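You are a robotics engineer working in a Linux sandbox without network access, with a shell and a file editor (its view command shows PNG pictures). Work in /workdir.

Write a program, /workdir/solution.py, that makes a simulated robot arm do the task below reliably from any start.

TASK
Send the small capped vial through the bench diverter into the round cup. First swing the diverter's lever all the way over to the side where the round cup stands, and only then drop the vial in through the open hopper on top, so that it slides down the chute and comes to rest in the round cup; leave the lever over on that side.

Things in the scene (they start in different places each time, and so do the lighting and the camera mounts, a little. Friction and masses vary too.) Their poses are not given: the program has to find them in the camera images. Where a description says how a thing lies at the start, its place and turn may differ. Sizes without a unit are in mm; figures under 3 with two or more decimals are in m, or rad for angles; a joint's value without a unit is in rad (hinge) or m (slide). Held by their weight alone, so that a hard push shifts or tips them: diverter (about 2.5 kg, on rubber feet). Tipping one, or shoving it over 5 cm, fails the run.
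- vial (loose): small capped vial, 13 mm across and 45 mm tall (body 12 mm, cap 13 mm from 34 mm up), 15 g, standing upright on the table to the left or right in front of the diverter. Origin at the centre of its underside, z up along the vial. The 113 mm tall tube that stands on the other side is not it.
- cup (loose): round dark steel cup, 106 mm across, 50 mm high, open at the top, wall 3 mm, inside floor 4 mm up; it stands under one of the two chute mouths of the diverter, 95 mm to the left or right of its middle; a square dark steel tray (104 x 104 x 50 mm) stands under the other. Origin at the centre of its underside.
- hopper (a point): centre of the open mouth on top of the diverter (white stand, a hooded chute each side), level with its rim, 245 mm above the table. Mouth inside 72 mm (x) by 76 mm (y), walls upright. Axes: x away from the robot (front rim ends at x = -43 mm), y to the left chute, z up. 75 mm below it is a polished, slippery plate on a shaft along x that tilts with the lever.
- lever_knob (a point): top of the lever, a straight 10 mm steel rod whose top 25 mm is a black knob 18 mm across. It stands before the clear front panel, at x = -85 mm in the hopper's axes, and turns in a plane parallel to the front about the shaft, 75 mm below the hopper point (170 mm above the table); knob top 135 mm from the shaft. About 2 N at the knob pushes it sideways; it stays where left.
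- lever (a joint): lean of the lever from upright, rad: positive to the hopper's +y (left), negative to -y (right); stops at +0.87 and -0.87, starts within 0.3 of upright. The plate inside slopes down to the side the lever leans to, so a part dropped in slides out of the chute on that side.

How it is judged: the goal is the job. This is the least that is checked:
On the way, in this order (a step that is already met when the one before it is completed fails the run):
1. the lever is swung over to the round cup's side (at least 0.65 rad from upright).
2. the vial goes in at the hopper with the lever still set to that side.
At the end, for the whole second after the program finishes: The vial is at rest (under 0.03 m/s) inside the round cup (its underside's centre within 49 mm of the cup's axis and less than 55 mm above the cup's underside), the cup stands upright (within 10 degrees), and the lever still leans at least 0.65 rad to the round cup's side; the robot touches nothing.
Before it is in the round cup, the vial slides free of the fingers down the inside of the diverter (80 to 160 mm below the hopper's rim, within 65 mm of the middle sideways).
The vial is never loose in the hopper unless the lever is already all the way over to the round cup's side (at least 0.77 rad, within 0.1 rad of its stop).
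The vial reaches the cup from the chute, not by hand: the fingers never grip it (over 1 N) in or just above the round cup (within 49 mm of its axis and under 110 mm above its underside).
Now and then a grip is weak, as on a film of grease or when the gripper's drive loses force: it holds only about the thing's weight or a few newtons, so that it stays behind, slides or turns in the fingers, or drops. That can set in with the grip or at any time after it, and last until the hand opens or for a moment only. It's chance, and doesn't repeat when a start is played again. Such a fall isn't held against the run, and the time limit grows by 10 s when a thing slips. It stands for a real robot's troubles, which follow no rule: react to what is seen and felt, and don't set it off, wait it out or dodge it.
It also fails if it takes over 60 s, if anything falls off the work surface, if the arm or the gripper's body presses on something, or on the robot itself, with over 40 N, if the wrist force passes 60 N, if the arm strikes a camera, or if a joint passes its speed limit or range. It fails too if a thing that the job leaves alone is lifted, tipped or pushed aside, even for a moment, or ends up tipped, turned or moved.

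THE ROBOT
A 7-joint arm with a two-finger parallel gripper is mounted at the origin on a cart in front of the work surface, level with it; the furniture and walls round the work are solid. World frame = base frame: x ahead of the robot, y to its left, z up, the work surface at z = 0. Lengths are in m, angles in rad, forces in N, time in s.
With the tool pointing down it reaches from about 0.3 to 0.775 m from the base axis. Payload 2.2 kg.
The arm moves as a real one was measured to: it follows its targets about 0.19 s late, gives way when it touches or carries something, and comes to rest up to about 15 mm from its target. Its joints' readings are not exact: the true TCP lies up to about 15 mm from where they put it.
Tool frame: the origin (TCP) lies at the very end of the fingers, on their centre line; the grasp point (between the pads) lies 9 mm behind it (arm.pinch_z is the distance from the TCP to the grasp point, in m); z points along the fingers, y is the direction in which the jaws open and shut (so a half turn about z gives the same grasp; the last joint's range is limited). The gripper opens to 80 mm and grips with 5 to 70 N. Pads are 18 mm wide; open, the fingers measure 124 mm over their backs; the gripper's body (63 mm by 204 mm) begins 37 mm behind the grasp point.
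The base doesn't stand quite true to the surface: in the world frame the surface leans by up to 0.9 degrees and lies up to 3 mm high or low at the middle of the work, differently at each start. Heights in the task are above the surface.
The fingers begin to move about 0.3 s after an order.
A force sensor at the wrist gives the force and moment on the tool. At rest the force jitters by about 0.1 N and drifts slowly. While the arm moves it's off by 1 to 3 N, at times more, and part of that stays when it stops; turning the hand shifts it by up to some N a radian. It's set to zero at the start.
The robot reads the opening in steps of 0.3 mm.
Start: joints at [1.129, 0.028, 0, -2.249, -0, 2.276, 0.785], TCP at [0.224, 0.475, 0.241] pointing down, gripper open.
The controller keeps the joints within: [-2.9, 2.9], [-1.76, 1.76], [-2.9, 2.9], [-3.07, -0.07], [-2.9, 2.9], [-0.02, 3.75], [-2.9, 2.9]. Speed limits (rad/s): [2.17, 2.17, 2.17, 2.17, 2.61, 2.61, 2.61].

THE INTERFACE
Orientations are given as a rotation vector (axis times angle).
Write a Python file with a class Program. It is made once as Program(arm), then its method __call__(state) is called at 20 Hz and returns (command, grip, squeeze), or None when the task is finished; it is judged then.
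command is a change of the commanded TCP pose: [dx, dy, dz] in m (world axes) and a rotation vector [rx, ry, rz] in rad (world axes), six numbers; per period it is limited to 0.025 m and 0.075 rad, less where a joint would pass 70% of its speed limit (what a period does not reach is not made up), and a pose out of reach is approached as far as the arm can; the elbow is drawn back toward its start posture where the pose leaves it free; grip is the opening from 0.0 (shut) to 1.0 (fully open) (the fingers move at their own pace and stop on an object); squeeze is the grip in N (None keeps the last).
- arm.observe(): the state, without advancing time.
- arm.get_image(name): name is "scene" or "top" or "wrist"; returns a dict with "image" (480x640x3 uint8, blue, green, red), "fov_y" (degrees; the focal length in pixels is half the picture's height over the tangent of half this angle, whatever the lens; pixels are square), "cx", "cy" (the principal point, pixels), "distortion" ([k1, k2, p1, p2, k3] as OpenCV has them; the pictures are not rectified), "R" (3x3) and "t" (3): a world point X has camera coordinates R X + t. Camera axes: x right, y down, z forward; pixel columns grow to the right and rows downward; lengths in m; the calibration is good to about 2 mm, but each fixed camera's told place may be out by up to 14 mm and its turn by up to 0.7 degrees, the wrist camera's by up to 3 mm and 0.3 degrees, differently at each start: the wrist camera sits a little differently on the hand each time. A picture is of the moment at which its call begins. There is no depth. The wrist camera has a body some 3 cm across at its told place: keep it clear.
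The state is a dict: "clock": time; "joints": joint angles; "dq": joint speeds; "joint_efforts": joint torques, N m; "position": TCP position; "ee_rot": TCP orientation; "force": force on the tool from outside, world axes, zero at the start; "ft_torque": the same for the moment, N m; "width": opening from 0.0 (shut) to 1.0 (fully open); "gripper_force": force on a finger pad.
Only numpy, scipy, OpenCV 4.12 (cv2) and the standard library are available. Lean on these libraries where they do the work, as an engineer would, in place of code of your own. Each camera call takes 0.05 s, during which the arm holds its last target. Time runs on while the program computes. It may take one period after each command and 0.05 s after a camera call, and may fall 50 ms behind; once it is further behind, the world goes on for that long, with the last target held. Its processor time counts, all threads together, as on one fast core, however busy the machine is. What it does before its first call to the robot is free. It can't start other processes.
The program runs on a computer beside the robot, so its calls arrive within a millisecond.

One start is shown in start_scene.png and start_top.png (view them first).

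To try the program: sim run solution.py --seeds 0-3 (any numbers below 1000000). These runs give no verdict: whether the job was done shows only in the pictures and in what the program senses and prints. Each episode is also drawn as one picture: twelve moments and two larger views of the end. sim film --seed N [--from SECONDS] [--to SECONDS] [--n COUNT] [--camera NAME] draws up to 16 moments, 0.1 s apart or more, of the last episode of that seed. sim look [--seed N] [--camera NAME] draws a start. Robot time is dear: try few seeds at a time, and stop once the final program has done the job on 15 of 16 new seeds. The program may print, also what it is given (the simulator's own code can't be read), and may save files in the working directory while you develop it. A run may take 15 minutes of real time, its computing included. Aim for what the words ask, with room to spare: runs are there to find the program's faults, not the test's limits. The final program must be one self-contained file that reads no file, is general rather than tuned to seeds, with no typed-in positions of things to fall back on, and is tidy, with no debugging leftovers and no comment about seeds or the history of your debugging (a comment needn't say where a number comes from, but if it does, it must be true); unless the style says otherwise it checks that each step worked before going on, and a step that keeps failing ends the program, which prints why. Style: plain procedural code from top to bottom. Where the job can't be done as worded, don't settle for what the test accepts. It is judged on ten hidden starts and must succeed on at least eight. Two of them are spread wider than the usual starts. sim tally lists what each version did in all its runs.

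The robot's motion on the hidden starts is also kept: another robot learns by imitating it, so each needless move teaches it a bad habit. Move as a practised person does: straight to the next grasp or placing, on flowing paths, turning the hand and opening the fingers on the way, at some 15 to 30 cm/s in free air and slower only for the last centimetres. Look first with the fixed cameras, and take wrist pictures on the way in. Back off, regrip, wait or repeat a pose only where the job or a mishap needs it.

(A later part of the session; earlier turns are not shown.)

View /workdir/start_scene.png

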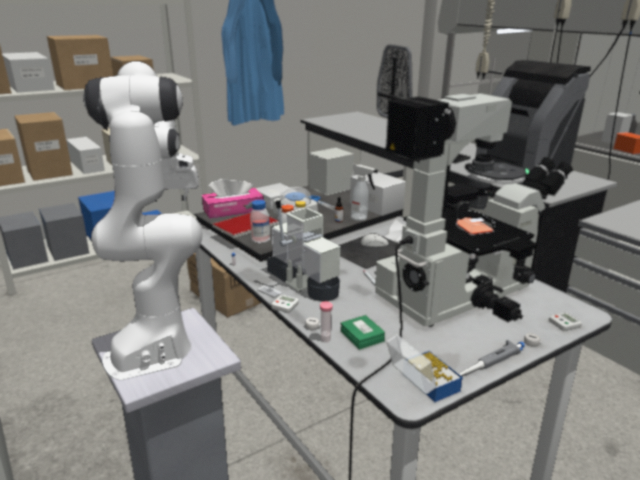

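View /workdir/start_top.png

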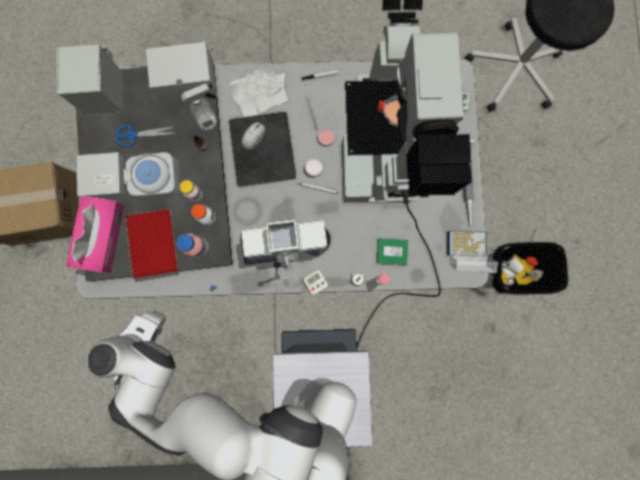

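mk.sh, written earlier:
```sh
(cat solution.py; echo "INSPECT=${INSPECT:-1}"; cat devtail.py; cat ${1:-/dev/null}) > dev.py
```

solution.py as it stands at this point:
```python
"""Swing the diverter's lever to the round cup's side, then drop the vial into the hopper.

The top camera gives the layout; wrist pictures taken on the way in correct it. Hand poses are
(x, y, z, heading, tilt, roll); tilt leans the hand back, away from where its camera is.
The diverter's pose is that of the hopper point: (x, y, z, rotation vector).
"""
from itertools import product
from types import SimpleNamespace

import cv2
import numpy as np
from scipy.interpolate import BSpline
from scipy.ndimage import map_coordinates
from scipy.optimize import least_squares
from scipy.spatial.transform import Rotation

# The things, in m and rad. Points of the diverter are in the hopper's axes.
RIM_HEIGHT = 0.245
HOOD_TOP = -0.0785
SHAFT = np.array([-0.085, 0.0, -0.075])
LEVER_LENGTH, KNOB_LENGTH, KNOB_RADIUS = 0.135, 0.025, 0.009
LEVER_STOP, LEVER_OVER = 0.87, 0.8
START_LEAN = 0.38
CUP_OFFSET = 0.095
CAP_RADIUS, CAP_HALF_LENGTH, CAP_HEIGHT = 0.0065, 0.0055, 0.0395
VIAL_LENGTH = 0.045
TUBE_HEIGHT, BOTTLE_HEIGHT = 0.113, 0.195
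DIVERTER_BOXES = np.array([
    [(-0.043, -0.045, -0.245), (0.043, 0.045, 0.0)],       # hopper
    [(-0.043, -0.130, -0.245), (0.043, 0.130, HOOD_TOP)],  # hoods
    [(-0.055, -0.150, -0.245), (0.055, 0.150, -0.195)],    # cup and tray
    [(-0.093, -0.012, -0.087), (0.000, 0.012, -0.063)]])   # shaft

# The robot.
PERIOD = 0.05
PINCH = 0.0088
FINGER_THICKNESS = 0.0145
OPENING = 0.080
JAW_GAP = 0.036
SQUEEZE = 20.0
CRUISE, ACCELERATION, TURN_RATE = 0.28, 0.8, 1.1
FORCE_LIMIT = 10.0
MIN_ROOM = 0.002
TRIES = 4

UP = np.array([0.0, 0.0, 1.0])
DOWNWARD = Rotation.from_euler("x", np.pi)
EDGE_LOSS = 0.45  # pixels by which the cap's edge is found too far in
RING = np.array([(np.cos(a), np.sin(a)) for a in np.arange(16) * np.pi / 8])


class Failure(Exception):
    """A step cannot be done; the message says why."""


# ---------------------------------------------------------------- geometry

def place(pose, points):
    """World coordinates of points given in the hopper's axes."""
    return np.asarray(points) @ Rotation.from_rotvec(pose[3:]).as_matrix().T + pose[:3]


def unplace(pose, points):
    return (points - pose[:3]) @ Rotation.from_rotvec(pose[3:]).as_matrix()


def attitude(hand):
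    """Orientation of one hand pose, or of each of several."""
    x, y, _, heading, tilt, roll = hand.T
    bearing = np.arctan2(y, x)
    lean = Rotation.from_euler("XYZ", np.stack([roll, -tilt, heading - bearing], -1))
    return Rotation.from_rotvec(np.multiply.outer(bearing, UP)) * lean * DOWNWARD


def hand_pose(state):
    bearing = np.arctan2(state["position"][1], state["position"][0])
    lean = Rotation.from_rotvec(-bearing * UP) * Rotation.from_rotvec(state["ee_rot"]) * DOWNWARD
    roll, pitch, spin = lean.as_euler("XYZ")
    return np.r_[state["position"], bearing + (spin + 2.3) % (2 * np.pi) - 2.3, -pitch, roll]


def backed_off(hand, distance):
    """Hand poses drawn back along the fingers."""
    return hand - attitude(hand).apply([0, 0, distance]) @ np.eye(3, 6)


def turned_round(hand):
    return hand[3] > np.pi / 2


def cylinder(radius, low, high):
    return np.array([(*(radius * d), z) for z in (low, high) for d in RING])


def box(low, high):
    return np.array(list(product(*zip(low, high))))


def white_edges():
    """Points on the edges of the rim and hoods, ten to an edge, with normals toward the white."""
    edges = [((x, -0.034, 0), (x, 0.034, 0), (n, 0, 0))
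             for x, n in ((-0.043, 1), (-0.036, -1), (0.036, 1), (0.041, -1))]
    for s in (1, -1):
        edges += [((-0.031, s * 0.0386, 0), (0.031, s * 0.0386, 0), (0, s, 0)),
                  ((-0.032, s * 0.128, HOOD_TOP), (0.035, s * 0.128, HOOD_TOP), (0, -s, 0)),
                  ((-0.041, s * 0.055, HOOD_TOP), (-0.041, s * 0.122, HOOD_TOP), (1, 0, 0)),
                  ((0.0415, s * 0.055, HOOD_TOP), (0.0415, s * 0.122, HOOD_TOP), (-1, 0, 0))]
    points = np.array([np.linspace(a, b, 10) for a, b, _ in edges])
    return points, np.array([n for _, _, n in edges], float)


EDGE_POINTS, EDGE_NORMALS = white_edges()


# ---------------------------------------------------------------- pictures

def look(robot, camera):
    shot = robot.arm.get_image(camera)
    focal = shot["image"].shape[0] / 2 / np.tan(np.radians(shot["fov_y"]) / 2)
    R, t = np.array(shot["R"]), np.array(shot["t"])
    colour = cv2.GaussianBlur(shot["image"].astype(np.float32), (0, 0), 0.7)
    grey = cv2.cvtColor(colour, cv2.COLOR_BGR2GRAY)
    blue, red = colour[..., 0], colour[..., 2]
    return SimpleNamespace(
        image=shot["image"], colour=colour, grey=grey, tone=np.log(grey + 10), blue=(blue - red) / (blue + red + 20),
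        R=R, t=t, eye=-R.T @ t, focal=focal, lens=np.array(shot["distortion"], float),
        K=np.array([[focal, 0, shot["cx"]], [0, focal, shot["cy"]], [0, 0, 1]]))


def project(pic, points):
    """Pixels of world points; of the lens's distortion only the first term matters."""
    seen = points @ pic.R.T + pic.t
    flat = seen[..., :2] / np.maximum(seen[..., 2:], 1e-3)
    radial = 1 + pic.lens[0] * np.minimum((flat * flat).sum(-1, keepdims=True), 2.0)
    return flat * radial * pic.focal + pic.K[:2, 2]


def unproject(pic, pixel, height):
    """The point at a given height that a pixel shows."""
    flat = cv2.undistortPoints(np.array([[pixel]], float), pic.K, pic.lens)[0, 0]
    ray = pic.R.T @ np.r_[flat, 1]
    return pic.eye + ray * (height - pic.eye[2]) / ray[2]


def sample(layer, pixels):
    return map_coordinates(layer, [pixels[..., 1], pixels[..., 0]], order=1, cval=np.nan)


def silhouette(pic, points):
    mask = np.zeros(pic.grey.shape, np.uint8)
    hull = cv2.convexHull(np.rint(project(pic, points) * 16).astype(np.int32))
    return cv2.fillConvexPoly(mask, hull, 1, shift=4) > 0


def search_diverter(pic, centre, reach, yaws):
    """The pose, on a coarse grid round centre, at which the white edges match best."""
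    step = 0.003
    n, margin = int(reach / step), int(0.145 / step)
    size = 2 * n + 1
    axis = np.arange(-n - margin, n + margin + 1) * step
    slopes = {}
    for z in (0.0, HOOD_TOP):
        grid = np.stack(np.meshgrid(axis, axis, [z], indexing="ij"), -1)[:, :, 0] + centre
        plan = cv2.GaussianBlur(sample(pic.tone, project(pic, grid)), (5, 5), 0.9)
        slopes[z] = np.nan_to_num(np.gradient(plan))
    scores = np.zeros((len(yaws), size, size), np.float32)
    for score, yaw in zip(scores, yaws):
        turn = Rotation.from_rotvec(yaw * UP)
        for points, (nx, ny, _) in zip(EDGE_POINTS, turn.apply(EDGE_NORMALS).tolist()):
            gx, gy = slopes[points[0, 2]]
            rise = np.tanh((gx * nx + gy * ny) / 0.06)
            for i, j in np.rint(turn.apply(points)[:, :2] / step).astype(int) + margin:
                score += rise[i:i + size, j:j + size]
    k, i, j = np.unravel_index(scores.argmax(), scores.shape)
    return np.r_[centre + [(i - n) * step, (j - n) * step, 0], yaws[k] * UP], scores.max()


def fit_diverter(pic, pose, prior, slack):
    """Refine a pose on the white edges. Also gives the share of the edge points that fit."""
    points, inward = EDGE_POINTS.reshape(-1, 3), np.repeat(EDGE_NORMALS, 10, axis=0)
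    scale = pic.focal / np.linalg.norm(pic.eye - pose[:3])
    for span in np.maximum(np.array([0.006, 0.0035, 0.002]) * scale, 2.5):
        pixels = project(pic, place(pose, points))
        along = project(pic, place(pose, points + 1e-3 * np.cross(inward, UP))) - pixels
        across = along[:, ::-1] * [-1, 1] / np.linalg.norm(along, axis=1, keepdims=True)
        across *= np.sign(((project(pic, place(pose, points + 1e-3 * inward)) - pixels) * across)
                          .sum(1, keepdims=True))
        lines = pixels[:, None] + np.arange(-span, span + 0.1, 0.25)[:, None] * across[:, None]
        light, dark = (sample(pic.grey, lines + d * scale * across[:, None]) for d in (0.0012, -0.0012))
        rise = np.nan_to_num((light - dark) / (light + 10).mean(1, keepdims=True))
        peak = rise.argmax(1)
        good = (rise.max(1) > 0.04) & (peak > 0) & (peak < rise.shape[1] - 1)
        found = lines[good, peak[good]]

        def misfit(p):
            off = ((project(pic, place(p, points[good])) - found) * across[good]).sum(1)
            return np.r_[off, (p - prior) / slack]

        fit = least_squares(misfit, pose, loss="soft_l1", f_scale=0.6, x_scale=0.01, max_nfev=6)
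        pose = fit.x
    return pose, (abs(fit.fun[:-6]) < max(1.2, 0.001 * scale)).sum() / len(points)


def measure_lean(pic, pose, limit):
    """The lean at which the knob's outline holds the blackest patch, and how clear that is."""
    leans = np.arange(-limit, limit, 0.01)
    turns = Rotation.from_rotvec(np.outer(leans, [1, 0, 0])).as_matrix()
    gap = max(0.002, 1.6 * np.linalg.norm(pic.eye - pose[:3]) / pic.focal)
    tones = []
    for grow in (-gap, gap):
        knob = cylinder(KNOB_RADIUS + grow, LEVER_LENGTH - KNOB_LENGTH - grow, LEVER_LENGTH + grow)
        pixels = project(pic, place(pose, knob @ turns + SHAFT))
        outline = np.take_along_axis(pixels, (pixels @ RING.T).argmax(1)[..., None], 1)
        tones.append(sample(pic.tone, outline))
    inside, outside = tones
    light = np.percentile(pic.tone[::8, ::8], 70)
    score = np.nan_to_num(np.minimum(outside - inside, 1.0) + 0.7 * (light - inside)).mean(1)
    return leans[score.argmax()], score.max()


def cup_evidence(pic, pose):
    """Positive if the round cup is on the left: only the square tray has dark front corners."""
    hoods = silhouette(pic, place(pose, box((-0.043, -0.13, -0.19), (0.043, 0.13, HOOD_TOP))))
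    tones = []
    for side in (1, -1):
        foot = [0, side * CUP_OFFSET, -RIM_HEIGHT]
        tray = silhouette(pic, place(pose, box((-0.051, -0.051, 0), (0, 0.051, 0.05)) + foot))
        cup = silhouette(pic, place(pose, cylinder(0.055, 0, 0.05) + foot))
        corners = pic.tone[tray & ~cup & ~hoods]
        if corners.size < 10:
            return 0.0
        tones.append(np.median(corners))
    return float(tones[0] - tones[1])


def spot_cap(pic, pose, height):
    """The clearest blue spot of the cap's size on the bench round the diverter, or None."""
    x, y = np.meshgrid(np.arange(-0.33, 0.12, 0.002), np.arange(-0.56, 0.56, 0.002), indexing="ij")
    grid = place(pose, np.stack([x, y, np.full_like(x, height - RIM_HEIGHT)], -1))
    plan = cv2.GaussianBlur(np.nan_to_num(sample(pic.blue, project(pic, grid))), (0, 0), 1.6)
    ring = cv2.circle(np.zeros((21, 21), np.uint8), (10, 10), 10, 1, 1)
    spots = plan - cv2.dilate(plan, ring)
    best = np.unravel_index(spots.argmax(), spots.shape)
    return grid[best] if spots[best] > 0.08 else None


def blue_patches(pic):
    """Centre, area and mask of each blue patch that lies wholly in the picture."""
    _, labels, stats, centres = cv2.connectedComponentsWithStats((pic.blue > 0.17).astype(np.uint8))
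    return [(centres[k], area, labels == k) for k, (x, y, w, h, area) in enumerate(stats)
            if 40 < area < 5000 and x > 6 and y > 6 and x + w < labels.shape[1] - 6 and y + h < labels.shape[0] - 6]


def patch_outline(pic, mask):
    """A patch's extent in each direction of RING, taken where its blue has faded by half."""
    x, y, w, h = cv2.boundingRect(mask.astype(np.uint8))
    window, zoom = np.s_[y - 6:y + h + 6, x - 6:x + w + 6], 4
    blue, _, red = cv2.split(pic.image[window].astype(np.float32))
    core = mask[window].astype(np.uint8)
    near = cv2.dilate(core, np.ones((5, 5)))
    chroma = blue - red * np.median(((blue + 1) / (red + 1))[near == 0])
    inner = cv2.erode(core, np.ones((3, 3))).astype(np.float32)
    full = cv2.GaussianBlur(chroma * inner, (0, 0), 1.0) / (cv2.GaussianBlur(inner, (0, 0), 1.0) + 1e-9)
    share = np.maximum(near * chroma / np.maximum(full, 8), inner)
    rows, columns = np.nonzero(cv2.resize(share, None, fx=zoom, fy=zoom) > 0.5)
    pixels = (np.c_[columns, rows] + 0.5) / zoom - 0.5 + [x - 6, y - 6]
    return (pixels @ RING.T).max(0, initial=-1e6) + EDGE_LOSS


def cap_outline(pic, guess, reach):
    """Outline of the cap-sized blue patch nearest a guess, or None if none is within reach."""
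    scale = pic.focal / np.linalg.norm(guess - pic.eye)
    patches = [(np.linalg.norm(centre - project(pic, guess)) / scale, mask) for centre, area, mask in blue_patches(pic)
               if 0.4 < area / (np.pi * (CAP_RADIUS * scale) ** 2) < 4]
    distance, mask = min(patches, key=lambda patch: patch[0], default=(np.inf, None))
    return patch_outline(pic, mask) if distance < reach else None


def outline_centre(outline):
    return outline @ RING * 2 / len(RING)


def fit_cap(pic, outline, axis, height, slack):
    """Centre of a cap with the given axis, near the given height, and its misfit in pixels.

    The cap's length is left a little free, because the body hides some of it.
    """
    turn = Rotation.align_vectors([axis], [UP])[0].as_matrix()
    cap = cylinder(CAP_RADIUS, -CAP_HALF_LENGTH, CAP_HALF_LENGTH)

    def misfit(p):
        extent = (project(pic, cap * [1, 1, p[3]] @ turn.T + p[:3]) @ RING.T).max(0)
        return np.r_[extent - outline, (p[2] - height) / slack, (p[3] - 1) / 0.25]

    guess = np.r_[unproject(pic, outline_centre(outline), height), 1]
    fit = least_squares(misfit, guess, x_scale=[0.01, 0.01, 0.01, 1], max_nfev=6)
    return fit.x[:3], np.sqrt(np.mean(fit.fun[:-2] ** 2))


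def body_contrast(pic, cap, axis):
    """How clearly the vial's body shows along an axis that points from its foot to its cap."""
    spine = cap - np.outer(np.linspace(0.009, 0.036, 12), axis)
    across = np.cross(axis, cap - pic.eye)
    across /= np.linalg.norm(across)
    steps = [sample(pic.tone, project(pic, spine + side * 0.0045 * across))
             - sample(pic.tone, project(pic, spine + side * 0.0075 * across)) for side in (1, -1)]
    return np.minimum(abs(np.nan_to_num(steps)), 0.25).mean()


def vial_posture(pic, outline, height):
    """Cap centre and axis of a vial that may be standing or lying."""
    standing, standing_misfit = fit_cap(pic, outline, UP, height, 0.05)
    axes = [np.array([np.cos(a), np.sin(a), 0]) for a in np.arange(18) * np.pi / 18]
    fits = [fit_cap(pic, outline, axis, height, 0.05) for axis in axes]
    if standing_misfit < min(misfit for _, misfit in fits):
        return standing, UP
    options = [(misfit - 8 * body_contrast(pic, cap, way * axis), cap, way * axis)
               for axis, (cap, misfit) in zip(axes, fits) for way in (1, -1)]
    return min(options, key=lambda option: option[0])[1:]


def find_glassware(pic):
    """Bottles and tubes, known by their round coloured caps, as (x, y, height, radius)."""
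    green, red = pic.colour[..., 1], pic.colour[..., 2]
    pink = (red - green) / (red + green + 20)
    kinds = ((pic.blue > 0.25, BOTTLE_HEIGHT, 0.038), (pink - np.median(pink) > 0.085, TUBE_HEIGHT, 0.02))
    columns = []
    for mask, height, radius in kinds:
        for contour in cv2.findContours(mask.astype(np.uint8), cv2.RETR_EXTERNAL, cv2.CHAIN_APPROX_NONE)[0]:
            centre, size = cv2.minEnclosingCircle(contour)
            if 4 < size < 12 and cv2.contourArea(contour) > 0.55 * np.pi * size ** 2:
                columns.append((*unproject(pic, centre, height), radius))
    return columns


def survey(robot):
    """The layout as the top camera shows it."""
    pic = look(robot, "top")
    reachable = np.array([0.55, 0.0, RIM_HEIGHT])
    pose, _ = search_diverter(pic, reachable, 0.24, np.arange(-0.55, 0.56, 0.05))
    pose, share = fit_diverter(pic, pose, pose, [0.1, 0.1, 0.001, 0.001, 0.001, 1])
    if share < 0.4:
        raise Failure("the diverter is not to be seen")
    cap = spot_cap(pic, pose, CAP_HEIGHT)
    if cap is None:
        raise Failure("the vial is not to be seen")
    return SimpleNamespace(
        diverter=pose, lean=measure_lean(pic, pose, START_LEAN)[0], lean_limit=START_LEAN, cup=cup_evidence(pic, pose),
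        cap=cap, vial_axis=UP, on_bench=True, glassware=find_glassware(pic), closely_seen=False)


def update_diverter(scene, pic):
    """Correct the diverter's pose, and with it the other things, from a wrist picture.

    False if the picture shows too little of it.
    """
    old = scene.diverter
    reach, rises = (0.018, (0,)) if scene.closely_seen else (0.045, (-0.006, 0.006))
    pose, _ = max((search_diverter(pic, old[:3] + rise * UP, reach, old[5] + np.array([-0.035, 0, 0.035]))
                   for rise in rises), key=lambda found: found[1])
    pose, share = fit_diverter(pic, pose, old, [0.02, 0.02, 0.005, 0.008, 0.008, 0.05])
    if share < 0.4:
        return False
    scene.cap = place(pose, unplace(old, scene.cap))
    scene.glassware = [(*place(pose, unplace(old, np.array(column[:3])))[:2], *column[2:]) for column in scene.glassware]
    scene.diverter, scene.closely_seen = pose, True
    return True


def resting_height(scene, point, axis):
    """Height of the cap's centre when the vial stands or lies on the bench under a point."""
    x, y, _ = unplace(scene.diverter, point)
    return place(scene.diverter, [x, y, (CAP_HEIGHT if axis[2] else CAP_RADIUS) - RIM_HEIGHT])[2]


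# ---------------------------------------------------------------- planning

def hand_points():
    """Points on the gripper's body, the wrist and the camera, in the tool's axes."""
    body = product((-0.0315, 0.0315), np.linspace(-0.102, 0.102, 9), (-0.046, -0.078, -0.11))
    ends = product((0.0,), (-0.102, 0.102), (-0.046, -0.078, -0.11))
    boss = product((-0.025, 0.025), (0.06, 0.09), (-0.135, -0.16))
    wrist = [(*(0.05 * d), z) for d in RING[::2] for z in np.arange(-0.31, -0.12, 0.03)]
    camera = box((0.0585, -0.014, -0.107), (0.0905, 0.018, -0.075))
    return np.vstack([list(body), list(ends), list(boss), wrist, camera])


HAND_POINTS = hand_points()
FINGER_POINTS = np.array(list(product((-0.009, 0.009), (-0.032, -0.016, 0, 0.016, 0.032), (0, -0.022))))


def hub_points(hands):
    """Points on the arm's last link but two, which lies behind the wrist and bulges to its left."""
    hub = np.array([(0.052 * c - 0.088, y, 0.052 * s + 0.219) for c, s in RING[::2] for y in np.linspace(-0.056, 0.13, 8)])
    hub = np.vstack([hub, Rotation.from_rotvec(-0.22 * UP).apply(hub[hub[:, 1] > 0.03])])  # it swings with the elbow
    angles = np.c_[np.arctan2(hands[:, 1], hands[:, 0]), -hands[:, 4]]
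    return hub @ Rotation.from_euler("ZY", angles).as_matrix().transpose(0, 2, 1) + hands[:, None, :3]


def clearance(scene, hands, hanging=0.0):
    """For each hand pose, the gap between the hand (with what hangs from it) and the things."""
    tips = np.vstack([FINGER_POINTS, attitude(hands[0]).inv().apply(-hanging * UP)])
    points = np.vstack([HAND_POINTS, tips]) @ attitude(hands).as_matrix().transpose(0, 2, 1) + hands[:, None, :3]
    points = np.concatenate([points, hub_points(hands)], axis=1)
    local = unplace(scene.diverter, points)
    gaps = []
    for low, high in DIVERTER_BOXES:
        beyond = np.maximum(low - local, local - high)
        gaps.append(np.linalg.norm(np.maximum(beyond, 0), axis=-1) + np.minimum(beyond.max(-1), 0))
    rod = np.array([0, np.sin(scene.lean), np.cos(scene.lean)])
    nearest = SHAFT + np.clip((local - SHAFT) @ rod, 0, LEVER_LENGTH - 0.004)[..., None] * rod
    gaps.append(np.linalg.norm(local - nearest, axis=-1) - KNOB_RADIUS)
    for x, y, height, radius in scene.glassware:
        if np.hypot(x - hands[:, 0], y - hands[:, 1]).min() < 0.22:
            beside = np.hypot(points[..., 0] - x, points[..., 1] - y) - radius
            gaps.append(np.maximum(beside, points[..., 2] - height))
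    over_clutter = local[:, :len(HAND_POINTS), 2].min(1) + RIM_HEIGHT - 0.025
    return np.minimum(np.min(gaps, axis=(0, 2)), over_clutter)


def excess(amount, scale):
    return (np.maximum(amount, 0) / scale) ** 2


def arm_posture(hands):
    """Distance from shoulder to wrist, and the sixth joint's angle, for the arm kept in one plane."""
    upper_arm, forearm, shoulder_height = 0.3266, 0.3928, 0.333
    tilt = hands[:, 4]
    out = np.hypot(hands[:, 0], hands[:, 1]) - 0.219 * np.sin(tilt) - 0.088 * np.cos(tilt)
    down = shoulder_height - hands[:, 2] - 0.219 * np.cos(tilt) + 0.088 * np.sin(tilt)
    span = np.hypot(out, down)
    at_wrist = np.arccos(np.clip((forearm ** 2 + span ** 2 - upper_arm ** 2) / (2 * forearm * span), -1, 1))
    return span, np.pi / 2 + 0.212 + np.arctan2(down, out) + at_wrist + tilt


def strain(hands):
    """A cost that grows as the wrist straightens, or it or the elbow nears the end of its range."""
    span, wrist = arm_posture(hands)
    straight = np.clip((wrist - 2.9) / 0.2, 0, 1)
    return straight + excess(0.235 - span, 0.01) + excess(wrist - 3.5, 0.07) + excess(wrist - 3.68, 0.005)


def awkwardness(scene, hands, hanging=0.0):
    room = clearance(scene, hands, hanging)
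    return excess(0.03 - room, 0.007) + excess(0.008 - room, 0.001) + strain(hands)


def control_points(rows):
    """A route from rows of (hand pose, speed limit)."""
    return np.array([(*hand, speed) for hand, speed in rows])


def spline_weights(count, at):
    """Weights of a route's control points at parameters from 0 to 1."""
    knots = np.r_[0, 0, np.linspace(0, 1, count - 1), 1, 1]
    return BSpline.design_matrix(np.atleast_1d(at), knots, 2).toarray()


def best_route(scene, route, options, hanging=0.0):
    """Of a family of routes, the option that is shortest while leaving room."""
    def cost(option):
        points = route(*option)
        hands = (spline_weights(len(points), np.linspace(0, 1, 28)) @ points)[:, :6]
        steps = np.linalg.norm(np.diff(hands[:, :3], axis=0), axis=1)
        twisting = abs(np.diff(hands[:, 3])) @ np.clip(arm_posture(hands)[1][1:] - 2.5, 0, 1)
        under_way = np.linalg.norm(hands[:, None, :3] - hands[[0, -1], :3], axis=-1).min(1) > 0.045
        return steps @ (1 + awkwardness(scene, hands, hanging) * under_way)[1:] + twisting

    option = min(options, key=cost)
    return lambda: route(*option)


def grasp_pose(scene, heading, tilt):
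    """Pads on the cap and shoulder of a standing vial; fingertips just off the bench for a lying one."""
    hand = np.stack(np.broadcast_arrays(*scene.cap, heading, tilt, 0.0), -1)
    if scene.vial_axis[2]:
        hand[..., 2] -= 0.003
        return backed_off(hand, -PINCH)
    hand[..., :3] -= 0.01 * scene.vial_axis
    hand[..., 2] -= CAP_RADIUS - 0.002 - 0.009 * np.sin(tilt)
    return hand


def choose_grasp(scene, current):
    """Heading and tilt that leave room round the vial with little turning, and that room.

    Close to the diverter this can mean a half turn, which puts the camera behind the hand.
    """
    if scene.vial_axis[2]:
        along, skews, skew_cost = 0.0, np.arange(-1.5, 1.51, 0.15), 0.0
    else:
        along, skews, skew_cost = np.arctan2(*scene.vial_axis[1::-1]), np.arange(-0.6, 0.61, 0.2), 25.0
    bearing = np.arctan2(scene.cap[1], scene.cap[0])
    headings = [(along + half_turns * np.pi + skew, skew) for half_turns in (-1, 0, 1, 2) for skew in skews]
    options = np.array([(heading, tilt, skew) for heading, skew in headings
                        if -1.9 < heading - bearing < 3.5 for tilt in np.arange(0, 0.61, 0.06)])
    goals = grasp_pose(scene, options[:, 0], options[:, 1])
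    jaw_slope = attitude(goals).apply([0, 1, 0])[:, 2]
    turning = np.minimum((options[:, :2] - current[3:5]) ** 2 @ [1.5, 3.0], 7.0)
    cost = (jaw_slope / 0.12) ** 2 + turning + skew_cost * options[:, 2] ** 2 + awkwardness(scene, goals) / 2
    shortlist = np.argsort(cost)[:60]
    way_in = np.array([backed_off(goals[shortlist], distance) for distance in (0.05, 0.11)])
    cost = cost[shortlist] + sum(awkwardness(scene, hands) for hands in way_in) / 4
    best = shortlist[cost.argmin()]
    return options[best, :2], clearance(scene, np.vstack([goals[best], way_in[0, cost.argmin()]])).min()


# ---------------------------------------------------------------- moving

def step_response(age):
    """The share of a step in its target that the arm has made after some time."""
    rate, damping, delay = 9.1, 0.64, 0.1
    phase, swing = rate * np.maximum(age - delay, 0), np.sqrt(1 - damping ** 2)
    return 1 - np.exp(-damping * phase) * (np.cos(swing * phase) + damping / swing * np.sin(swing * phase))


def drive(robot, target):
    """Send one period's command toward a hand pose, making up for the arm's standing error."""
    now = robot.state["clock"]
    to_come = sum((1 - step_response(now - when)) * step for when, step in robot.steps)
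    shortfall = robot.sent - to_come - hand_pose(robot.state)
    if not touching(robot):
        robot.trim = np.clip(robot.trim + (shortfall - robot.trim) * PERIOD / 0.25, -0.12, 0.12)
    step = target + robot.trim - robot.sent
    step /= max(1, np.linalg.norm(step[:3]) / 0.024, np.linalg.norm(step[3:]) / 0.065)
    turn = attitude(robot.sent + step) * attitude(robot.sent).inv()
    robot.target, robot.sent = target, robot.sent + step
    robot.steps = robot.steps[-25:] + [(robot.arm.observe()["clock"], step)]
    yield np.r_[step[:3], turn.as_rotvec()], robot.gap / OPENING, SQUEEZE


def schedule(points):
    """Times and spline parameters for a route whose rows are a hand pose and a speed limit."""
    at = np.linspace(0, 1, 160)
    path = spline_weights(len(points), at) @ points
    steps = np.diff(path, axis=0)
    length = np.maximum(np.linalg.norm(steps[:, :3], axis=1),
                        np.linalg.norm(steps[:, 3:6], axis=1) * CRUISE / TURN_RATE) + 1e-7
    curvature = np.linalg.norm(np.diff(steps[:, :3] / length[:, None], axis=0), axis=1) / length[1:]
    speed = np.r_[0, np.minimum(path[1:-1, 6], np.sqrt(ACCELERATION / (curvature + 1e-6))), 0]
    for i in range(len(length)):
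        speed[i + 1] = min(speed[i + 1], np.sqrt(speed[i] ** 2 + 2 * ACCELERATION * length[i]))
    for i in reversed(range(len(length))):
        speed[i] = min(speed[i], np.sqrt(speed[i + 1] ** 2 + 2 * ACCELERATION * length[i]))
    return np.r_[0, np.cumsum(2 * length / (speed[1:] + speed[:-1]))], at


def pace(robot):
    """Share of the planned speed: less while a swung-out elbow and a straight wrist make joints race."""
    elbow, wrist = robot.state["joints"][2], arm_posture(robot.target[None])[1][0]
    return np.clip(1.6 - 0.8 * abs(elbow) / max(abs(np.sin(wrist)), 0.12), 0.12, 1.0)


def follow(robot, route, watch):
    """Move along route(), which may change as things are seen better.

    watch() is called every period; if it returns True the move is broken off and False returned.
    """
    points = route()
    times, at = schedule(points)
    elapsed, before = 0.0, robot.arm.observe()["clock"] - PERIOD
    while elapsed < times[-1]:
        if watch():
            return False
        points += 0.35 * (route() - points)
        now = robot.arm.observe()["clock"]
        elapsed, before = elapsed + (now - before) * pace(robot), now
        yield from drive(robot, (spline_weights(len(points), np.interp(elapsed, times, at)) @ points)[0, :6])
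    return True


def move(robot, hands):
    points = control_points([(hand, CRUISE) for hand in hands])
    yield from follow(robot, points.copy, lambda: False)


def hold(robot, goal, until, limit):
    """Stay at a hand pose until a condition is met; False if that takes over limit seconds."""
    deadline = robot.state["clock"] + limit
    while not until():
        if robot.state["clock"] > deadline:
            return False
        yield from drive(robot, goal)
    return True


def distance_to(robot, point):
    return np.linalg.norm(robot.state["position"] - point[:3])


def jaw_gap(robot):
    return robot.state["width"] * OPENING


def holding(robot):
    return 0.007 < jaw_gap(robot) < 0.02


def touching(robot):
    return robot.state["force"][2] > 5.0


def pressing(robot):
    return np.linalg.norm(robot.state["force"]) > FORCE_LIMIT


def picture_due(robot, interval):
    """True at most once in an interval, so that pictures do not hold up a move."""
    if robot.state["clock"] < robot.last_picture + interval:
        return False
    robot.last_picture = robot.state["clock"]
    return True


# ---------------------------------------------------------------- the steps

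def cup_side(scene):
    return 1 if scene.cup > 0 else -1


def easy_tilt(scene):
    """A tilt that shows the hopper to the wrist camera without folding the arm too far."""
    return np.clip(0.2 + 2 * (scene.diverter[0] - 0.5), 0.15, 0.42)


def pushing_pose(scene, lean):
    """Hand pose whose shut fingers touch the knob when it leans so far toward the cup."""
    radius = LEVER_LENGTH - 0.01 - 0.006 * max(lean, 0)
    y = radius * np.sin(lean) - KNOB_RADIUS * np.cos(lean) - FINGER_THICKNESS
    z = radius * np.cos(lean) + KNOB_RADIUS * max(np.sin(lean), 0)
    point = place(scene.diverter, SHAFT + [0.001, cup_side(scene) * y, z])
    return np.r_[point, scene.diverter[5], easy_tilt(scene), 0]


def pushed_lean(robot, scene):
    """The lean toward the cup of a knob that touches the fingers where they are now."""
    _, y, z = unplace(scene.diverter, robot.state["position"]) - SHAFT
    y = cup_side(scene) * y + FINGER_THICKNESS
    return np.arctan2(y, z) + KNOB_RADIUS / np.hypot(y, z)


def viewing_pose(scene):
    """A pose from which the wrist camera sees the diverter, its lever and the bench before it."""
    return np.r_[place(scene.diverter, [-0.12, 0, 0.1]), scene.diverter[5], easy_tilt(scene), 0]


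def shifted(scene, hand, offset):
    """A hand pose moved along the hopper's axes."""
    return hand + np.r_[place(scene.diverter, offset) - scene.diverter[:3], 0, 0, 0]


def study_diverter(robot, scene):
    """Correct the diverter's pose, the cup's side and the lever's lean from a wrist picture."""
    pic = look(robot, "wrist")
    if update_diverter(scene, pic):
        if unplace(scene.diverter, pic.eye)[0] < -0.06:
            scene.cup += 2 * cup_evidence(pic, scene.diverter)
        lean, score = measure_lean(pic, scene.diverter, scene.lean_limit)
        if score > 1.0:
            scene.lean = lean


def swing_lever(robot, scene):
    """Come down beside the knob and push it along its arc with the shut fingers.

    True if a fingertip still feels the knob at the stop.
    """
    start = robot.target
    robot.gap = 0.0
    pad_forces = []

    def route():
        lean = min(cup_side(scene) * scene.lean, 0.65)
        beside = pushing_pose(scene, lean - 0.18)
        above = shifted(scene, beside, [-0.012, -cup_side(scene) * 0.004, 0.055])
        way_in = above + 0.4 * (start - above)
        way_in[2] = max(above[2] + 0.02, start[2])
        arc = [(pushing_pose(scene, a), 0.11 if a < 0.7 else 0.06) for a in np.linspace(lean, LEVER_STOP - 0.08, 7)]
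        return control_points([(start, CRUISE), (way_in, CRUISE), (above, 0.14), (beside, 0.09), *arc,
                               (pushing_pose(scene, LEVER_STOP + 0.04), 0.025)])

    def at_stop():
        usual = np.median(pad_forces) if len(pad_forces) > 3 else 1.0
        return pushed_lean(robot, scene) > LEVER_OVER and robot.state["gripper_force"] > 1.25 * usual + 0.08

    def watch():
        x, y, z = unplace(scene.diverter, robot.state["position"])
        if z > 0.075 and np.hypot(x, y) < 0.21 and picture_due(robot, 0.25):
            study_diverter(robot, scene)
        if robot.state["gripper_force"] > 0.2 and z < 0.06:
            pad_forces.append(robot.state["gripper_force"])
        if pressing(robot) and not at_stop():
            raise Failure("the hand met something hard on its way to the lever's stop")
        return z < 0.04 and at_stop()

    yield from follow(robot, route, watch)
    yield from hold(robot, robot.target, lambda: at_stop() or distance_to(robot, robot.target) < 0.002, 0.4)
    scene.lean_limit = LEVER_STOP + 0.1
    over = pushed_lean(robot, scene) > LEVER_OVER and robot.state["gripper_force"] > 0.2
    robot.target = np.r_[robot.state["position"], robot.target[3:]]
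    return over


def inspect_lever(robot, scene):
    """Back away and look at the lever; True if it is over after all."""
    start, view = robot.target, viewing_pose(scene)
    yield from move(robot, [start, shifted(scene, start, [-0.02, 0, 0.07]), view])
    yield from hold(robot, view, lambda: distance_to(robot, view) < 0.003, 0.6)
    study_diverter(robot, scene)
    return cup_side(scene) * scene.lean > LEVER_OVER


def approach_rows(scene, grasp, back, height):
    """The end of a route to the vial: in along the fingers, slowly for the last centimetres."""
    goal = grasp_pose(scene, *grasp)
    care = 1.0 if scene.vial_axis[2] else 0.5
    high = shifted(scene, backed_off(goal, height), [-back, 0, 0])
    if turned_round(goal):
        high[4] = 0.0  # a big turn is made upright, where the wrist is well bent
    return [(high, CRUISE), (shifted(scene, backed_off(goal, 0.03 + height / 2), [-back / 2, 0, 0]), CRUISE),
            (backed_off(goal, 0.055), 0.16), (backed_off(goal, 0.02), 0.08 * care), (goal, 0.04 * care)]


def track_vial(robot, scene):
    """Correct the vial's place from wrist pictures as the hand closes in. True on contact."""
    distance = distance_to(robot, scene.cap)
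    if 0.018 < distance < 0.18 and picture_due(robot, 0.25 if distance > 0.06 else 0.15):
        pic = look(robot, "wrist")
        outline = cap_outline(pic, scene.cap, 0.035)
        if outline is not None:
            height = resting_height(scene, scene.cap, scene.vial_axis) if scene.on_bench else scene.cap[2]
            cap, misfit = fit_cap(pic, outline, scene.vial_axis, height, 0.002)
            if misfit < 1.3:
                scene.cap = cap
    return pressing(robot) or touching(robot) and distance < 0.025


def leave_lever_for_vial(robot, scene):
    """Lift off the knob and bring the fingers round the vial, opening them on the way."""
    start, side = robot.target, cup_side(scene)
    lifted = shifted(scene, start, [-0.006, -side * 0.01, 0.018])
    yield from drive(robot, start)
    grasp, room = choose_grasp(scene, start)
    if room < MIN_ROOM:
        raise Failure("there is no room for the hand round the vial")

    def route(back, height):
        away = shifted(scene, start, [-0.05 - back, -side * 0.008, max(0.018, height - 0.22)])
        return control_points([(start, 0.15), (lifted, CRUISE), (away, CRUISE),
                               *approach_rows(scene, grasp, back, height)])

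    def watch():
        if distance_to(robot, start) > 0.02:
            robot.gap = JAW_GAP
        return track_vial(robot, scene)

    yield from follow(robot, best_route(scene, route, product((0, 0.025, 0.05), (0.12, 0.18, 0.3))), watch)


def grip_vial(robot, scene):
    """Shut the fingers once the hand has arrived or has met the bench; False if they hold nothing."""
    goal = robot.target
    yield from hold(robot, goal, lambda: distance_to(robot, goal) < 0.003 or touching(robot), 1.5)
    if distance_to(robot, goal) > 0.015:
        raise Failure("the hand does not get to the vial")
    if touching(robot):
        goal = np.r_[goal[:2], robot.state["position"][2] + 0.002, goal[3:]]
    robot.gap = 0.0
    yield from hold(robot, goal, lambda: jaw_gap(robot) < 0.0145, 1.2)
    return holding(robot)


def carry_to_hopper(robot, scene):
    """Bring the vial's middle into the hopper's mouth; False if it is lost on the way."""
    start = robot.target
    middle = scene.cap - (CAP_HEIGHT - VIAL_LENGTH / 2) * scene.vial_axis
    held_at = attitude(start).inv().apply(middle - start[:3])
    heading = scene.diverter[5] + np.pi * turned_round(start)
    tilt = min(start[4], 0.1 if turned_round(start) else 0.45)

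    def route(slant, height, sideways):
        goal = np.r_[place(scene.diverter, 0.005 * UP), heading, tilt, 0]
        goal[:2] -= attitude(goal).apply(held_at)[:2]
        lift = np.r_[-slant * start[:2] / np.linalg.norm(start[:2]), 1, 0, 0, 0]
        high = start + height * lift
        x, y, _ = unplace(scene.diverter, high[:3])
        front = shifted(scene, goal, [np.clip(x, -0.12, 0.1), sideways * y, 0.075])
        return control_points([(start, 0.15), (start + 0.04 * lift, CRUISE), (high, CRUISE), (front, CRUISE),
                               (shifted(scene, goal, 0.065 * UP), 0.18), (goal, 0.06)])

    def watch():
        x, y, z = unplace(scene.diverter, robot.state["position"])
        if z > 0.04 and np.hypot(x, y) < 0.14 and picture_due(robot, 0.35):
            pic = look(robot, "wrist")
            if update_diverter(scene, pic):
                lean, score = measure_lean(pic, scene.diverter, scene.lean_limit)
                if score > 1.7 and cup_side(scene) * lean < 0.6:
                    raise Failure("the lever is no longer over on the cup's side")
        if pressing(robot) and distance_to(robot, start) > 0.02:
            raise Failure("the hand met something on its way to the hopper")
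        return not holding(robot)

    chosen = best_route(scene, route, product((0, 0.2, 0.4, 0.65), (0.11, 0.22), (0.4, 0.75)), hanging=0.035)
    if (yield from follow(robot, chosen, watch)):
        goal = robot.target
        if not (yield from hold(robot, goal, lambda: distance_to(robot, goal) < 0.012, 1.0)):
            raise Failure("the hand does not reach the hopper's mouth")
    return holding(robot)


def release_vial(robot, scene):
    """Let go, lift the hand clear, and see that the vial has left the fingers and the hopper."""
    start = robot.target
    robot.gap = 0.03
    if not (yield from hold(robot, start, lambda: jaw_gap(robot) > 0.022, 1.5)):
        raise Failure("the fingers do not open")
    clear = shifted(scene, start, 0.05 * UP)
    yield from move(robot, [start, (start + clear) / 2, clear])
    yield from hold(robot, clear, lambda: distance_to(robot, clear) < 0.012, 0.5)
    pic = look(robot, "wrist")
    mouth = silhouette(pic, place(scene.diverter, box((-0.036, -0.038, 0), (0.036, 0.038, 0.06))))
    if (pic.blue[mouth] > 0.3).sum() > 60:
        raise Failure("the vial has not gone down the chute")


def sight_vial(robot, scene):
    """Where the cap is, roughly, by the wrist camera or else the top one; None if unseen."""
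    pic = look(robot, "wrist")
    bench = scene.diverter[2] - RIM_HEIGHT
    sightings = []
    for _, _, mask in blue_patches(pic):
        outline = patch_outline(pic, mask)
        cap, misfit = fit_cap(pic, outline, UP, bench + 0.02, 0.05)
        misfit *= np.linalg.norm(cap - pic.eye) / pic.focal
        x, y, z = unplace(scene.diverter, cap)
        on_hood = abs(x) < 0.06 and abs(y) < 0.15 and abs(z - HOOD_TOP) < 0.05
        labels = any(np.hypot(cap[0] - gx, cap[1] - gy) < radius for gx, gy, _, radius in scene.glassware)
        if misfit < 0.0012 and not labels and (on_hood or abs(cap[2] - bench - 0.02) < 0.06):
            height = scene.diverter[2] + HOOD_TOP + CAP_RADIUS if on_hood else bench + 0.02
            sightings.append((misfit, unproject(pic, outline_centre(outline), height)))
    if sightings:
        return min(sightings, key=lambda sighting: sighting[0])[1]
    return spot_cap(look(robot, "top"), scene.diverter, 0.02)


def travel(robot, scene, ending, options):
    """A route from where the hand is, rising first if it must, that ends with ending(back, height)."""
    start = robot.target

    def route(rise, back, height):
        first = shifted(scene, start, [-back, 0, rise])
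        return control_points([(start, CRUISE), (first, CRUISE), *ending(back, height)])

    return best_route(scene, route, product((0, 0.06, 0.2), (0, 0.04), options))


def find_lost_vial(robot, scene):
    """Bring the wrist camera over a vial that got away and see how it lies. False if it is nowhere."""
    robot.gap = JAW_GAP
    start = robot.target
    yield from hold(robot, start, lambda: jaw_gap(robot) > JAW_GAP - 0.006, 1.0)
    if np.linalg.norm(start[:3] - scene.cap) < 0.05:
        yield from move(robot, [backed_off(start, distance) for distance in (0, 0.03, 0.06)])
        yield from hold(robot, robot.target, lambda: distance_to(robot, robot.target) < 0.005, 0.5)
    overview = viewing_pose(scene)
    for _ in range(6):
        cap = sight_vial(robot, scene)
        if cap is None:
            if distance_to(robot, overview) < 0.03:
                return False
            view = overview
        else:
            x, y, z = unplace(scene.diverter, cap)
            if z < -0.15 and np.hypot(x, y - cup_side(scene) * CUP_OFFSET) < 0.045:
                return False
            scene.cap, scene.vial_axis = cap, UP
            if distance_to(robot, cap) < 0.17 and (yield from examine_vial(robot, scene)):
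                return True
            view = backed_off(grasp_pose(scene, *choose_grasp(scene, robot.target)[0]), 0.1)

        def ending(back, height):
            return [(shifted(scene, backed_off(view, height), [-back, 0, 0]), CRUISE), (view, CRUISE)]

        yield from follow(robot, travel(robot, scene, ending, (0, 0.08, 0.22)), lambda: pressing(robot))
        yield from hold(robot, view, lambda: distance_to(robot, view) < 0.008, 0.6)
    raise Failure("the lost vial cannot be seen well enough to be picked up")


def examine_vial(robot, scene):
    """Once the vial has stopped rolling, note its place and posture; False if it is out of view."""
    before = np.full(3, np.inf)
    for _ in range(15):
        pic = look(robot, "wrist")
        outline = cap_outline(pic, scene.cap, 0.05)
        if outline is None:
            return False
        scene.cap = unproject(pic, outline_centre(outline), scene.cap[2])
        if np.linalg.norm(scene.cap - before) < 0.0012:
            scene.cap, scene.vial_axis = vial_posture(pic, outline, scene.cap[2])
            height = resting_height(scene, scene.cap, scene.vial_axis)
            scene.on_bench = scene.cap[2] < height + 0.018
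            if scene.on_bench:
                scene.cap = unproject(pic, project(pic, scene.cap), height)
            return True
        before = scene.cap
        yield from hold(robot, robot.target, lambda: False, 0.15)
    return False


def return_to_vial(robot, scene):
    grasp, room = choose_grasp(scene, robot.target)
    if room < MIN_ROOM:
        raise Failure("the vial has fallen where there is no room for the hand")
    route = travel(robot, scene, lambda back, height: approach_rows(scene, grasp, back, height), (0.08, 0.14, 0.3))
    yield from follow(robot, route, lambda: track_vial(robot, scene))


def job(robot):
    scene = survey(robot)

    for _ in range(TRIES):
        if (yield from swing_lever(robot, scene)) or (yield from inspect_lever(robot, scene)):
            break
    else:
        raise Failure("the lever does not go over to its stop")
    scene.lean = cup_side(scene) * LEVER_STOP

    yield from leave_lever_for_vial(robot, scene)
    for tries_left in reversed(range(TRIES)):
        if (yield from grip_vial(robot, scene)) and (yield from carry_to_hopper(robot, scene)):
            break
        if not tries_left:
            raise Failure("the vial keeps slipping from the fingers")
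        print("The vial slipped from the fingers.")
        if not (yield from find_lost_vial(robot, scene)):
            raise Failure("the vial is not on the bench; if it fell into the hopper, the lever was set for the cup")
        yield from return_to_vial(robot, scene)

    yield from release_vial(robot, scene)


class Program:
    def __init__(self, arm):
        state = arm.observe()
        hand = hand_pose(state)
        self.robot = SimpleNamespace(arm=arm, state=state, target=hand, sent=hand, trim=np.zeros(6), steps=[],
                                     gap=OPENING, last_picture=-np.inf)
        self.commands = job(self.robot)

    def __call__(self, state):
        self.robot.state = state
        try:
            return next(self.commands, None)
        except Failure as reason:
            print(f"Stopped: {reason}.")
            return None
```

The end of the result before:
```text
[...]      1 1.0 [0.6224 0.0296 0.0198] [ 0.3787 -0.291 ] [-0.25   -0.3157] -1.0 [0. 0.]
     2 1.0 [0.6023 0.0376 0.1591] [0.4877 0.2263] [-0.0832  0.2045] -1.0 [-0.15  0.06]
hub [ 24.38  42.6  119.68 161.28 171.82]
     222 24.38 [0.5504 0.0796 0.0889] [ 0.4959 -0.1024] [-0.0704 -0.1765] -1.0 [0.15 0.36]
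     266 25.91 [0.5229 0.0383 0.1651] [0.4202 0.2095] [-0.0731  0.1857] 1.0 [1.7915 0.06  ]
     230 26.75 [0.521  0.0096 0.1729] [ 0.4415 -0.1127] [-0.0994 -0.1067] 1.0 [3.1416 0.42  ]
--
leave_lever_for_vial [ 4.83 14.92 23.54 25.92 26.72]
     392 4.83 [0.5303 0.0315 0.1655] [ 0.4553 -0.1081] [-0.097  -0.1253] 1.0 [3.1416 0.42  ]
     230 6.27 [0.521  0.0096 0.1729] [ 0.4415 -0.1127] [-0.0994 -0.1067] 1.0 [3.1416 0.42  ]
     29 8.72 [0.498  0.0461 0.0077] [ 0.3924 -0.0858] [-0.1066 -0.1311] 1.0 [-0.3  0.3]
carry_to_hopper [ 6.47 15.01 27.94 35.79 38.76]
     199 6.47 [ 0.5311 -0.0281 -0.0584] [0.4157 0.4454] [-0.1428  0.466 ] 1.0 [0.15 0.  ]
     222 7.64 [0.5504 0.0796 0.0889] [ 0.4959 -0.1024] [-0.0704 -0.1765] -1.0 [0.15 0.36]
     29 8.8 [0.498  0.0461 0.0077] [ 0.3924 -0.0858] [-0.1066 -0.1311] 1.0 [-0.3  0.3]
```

```bash
cd /workdir; python3 - <<'E'
s=open('solution.py').read()
def rep(a,b,new):
    global s
    i=s.index(a);j=s.index(b,i) if b else len(s);s=s[:i]+new+s[j:]
def sub(a,b):
    global s
    assert a in s,a; s=s.replace(a,b)
rep("def grip_vial","    start = robot.target\n    middle",'''def grip_vial(robot, scene):
    """Shut the fingers as the hand arrives or meets the bench. Gives the route to the hopper."""
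    goal = robot.target
    near = 0.007 if scene.vial_axis[2] else 0.0025
    yield from hold(robot, goal, lambda: distance_to(robot, goal) < near or touching(robot), 1.5)
    if distance_to(robot, goal) > 0.015:
        raise Failure("the hand does not get to the vial")
    if touching(robot):
        goal = np.r_[goal[:2], robot.state["position"][2] + 0.002, goal[3:]]
    robot.gap = 0.0
    yield from drive(robot, goal)
    route = hopper_route(robot, scene)
    yield from hold(robot, goal, lambda: jaw_gap(robot) < 0.0145, 1.2)
    return route


def hopper_route(robot, scene):
    """Up, over the lever and down, until the vial's middle is in the centre of the hopper's mouth."""
''')
sub('''    def watch():
        x, y, z = unplace(scene.diverter, robot.state["position"])
        if z > 0.04''','''    return best_route(scene, route, product((0, 0.2, 0.4, 0.65), (0.11, 0.2, 0.3), (0.4, 0.8)), hanging=0.035)


def carry_vial(robot, scene, route):
    """Take the vial to the hopper; False if it is not in the fingers or is lost on the way."""
    start = robot.target

    def watch():
        x, y, z = unplace(scene.diverter, robot.state["position"])
        if z > 0.04''')
rep("    chosen = best_route(scene, route, product((0, 0.2","        goal = robot.target","    if (yield from follow(robot, route, watch)):\n")
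sub('''        if (yield from grip_vial(robot, scene)) and (yield from carry_to_hopper(robot, scene)):
''','''        route = yield from grip_vial(robot, scene)
        if (yield from carry_vial(robot, scene, route)):
''')
open('solution.py','w').write(s)
E
sed -i 's/carry_to_hopper/carry_vial/g' fake.py summ.py drop.py d1.py
export OMP_NUM_THREADS=1 OPENBLAS_NUM_THREADS=1; python3 fake.py 200 | grep -A3 -E '^(t |carry|done)'; sh mk.sh; for s in 210 100 0 2 11; do sim run dev.py --seeds $s; done; ls data
```

```text
t [ 9.75 10.05 10.95 12.56 15.45]
     190 15.45 [ 0.5883 -0.0197  0.0979] [ 0.5092 -0.1417] [-0.0907 -0.1136] 1.0 [3.1416 0.48  ]
     107 15.25 [0.5739 0.0011 0.0888] [ 0.4942 -0.1106] [-0.0893 -0.1041] -1.0 [3.1416 0.48  ]
     96 14.55 [0.5151 0.0549 0.0646] [ 0.4362 -0.0833] [-0.0877 -0.1328] -1.0 [3.2916 0.36  ]
--
done [1. 1. 1. 1. 1.]
     0 1.0 [ 0.5766  0.011  -0.0309] [ 0.3788 -0.1148] [-0.1938 -0.1318] -1.0 [-0.3    -0.0001]
     1 1.0 [0.6224 0.0296 0.0198] [ 0.3787 -0.291 ] [-0.25   -0.3157] -1.0 [0. 0.]
     2 1.0 [0.6023 0.0376 0.1591] [0.4877 0.2263] [-0.0832  0.2045] -1.0 [-0.15  0.06]
--
carry_vial [ 8.8  13.74 28.08 35.35 37.97]
     29 8.8 [0.498  0.0461 0.0077] [ 0.3924 -0.0858] [-0.1066 -0.1311] 1.0 [-0.3  0.3]
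     101 9.32 [0.641  0.0211 0.1139] [0.4147 0.4306] [-0.1782  0.4326] -1.0 [0.6 0.6]
     186 9.36 [ 0.5861  0.0893 -0.0024] [0.4189 0.4204] [-0.168   0.3307] 1.0 [0.5999 0.54  ]
seed 210: stopped at 35.36 s: the arm or the gripper's body pressed on something with over 40 N (gripper body/arm wrist3 on diverter_c16) (35.36 s, 0.12 s of it while the program computed)
  peaks (forces smoothed over 0.04 s; joint_speed as a share of its limit): {'wrist_N': 42.36, 'joint_speed': 0.66}
  printed:
    lever True 0.85 2.65 cup -3.9
    grasp (array([2.9916, 0.48  ]), np.float64(0.01711193959625361)) vial [-0.096  -0.142  -0.2055]
    Stopped: the hand met something on its way to the hopper.
    END at 22.825
seed 210 drawn, picture: /workdir/pics/film_14_210.png
1 run
seed 100: ran (9.97 s, 0.17 s of it while the program computed)
  peaks (forces smoothed over 0.04 s; joint_speed as a share of its limit): {'wrist_N': 21.17, 'joint_speed': 0.43}
  printed:
    lever True 0.88 2.63 cup 6.2
    grasp (array([2.9916, 0.12  ]), np.float64(0.008458548097429491)) vial [-0.082   0.148  -0.2055]
    Stopped: the hand does not get to the vial.
    END at 8.575
    log 8
seed 100 drawn, picture: /workdir/pics/film_15_100.png
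1 run
seed 0: ran (14.93 s, 0.43 s of it while the program computed)
  peaks (forces smoothed over 0.04 s; joint_speed as a share of its limit): {'wrist_N': 3.75, 'joint_speed': 0.53}
  printed:
    lever True 0.857 1.87 cup -4.2
    grasp (array([-0.,  0.]), np.float64(0.028302745829853954)) vial [-0.13    0.164  -0.2055]
    END at 11.4333
    log 9
seed 0 drawn, picture: /workdir/pics/film_16_0.png
1 run
seed 2: ran (20.32 s, 0.33 s of it while the program computed)
  peaks (forces smoothed over 0.04 s; joint_speed as a share of its limit): {'wrist_N': 4.26, 'joint_speed': 0.67}
  printed:
    lever True 0.847 2.26 cup -5.9
    grasp (array([-0.15,  0.36]), np.float64(0.023637918522301918)) vial [-0.088  -0.214  -0.2055]
    END at 16.7083
    log 10
seed 2 drawn, picture: /workdir/pics/film_17_2.png
1 run
seed 11: ran (14.96 s, 0.16 s of it while the program computed)
  peaks (forces smoothed over 0.04 s; joint_speed as a share of its limit): {'wrist_N': 3.21, 'joint_speed': 0.52}
  printed:
    lever True 0.903 1.42 cup 5.8
    grasp (array([-0.3,  0. ]), np.float64(0.026733672739855302)) vial [-0.118  -0.162  -0.2055]
    END at 11.5083
    log 11
seed 11 drawn, picture: /workdir/pics/film_18_11.png
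1 run
r0.pkl
r1.pkl
r10.pkl
r11.pkl
r2.pkl
r3.pkl
r4.pkl
r5.pkl
r6.pkl
r7.pkl
r8.pkl
r9.pkl
start0.pkl
start1.pkl
sv0.pkl
```

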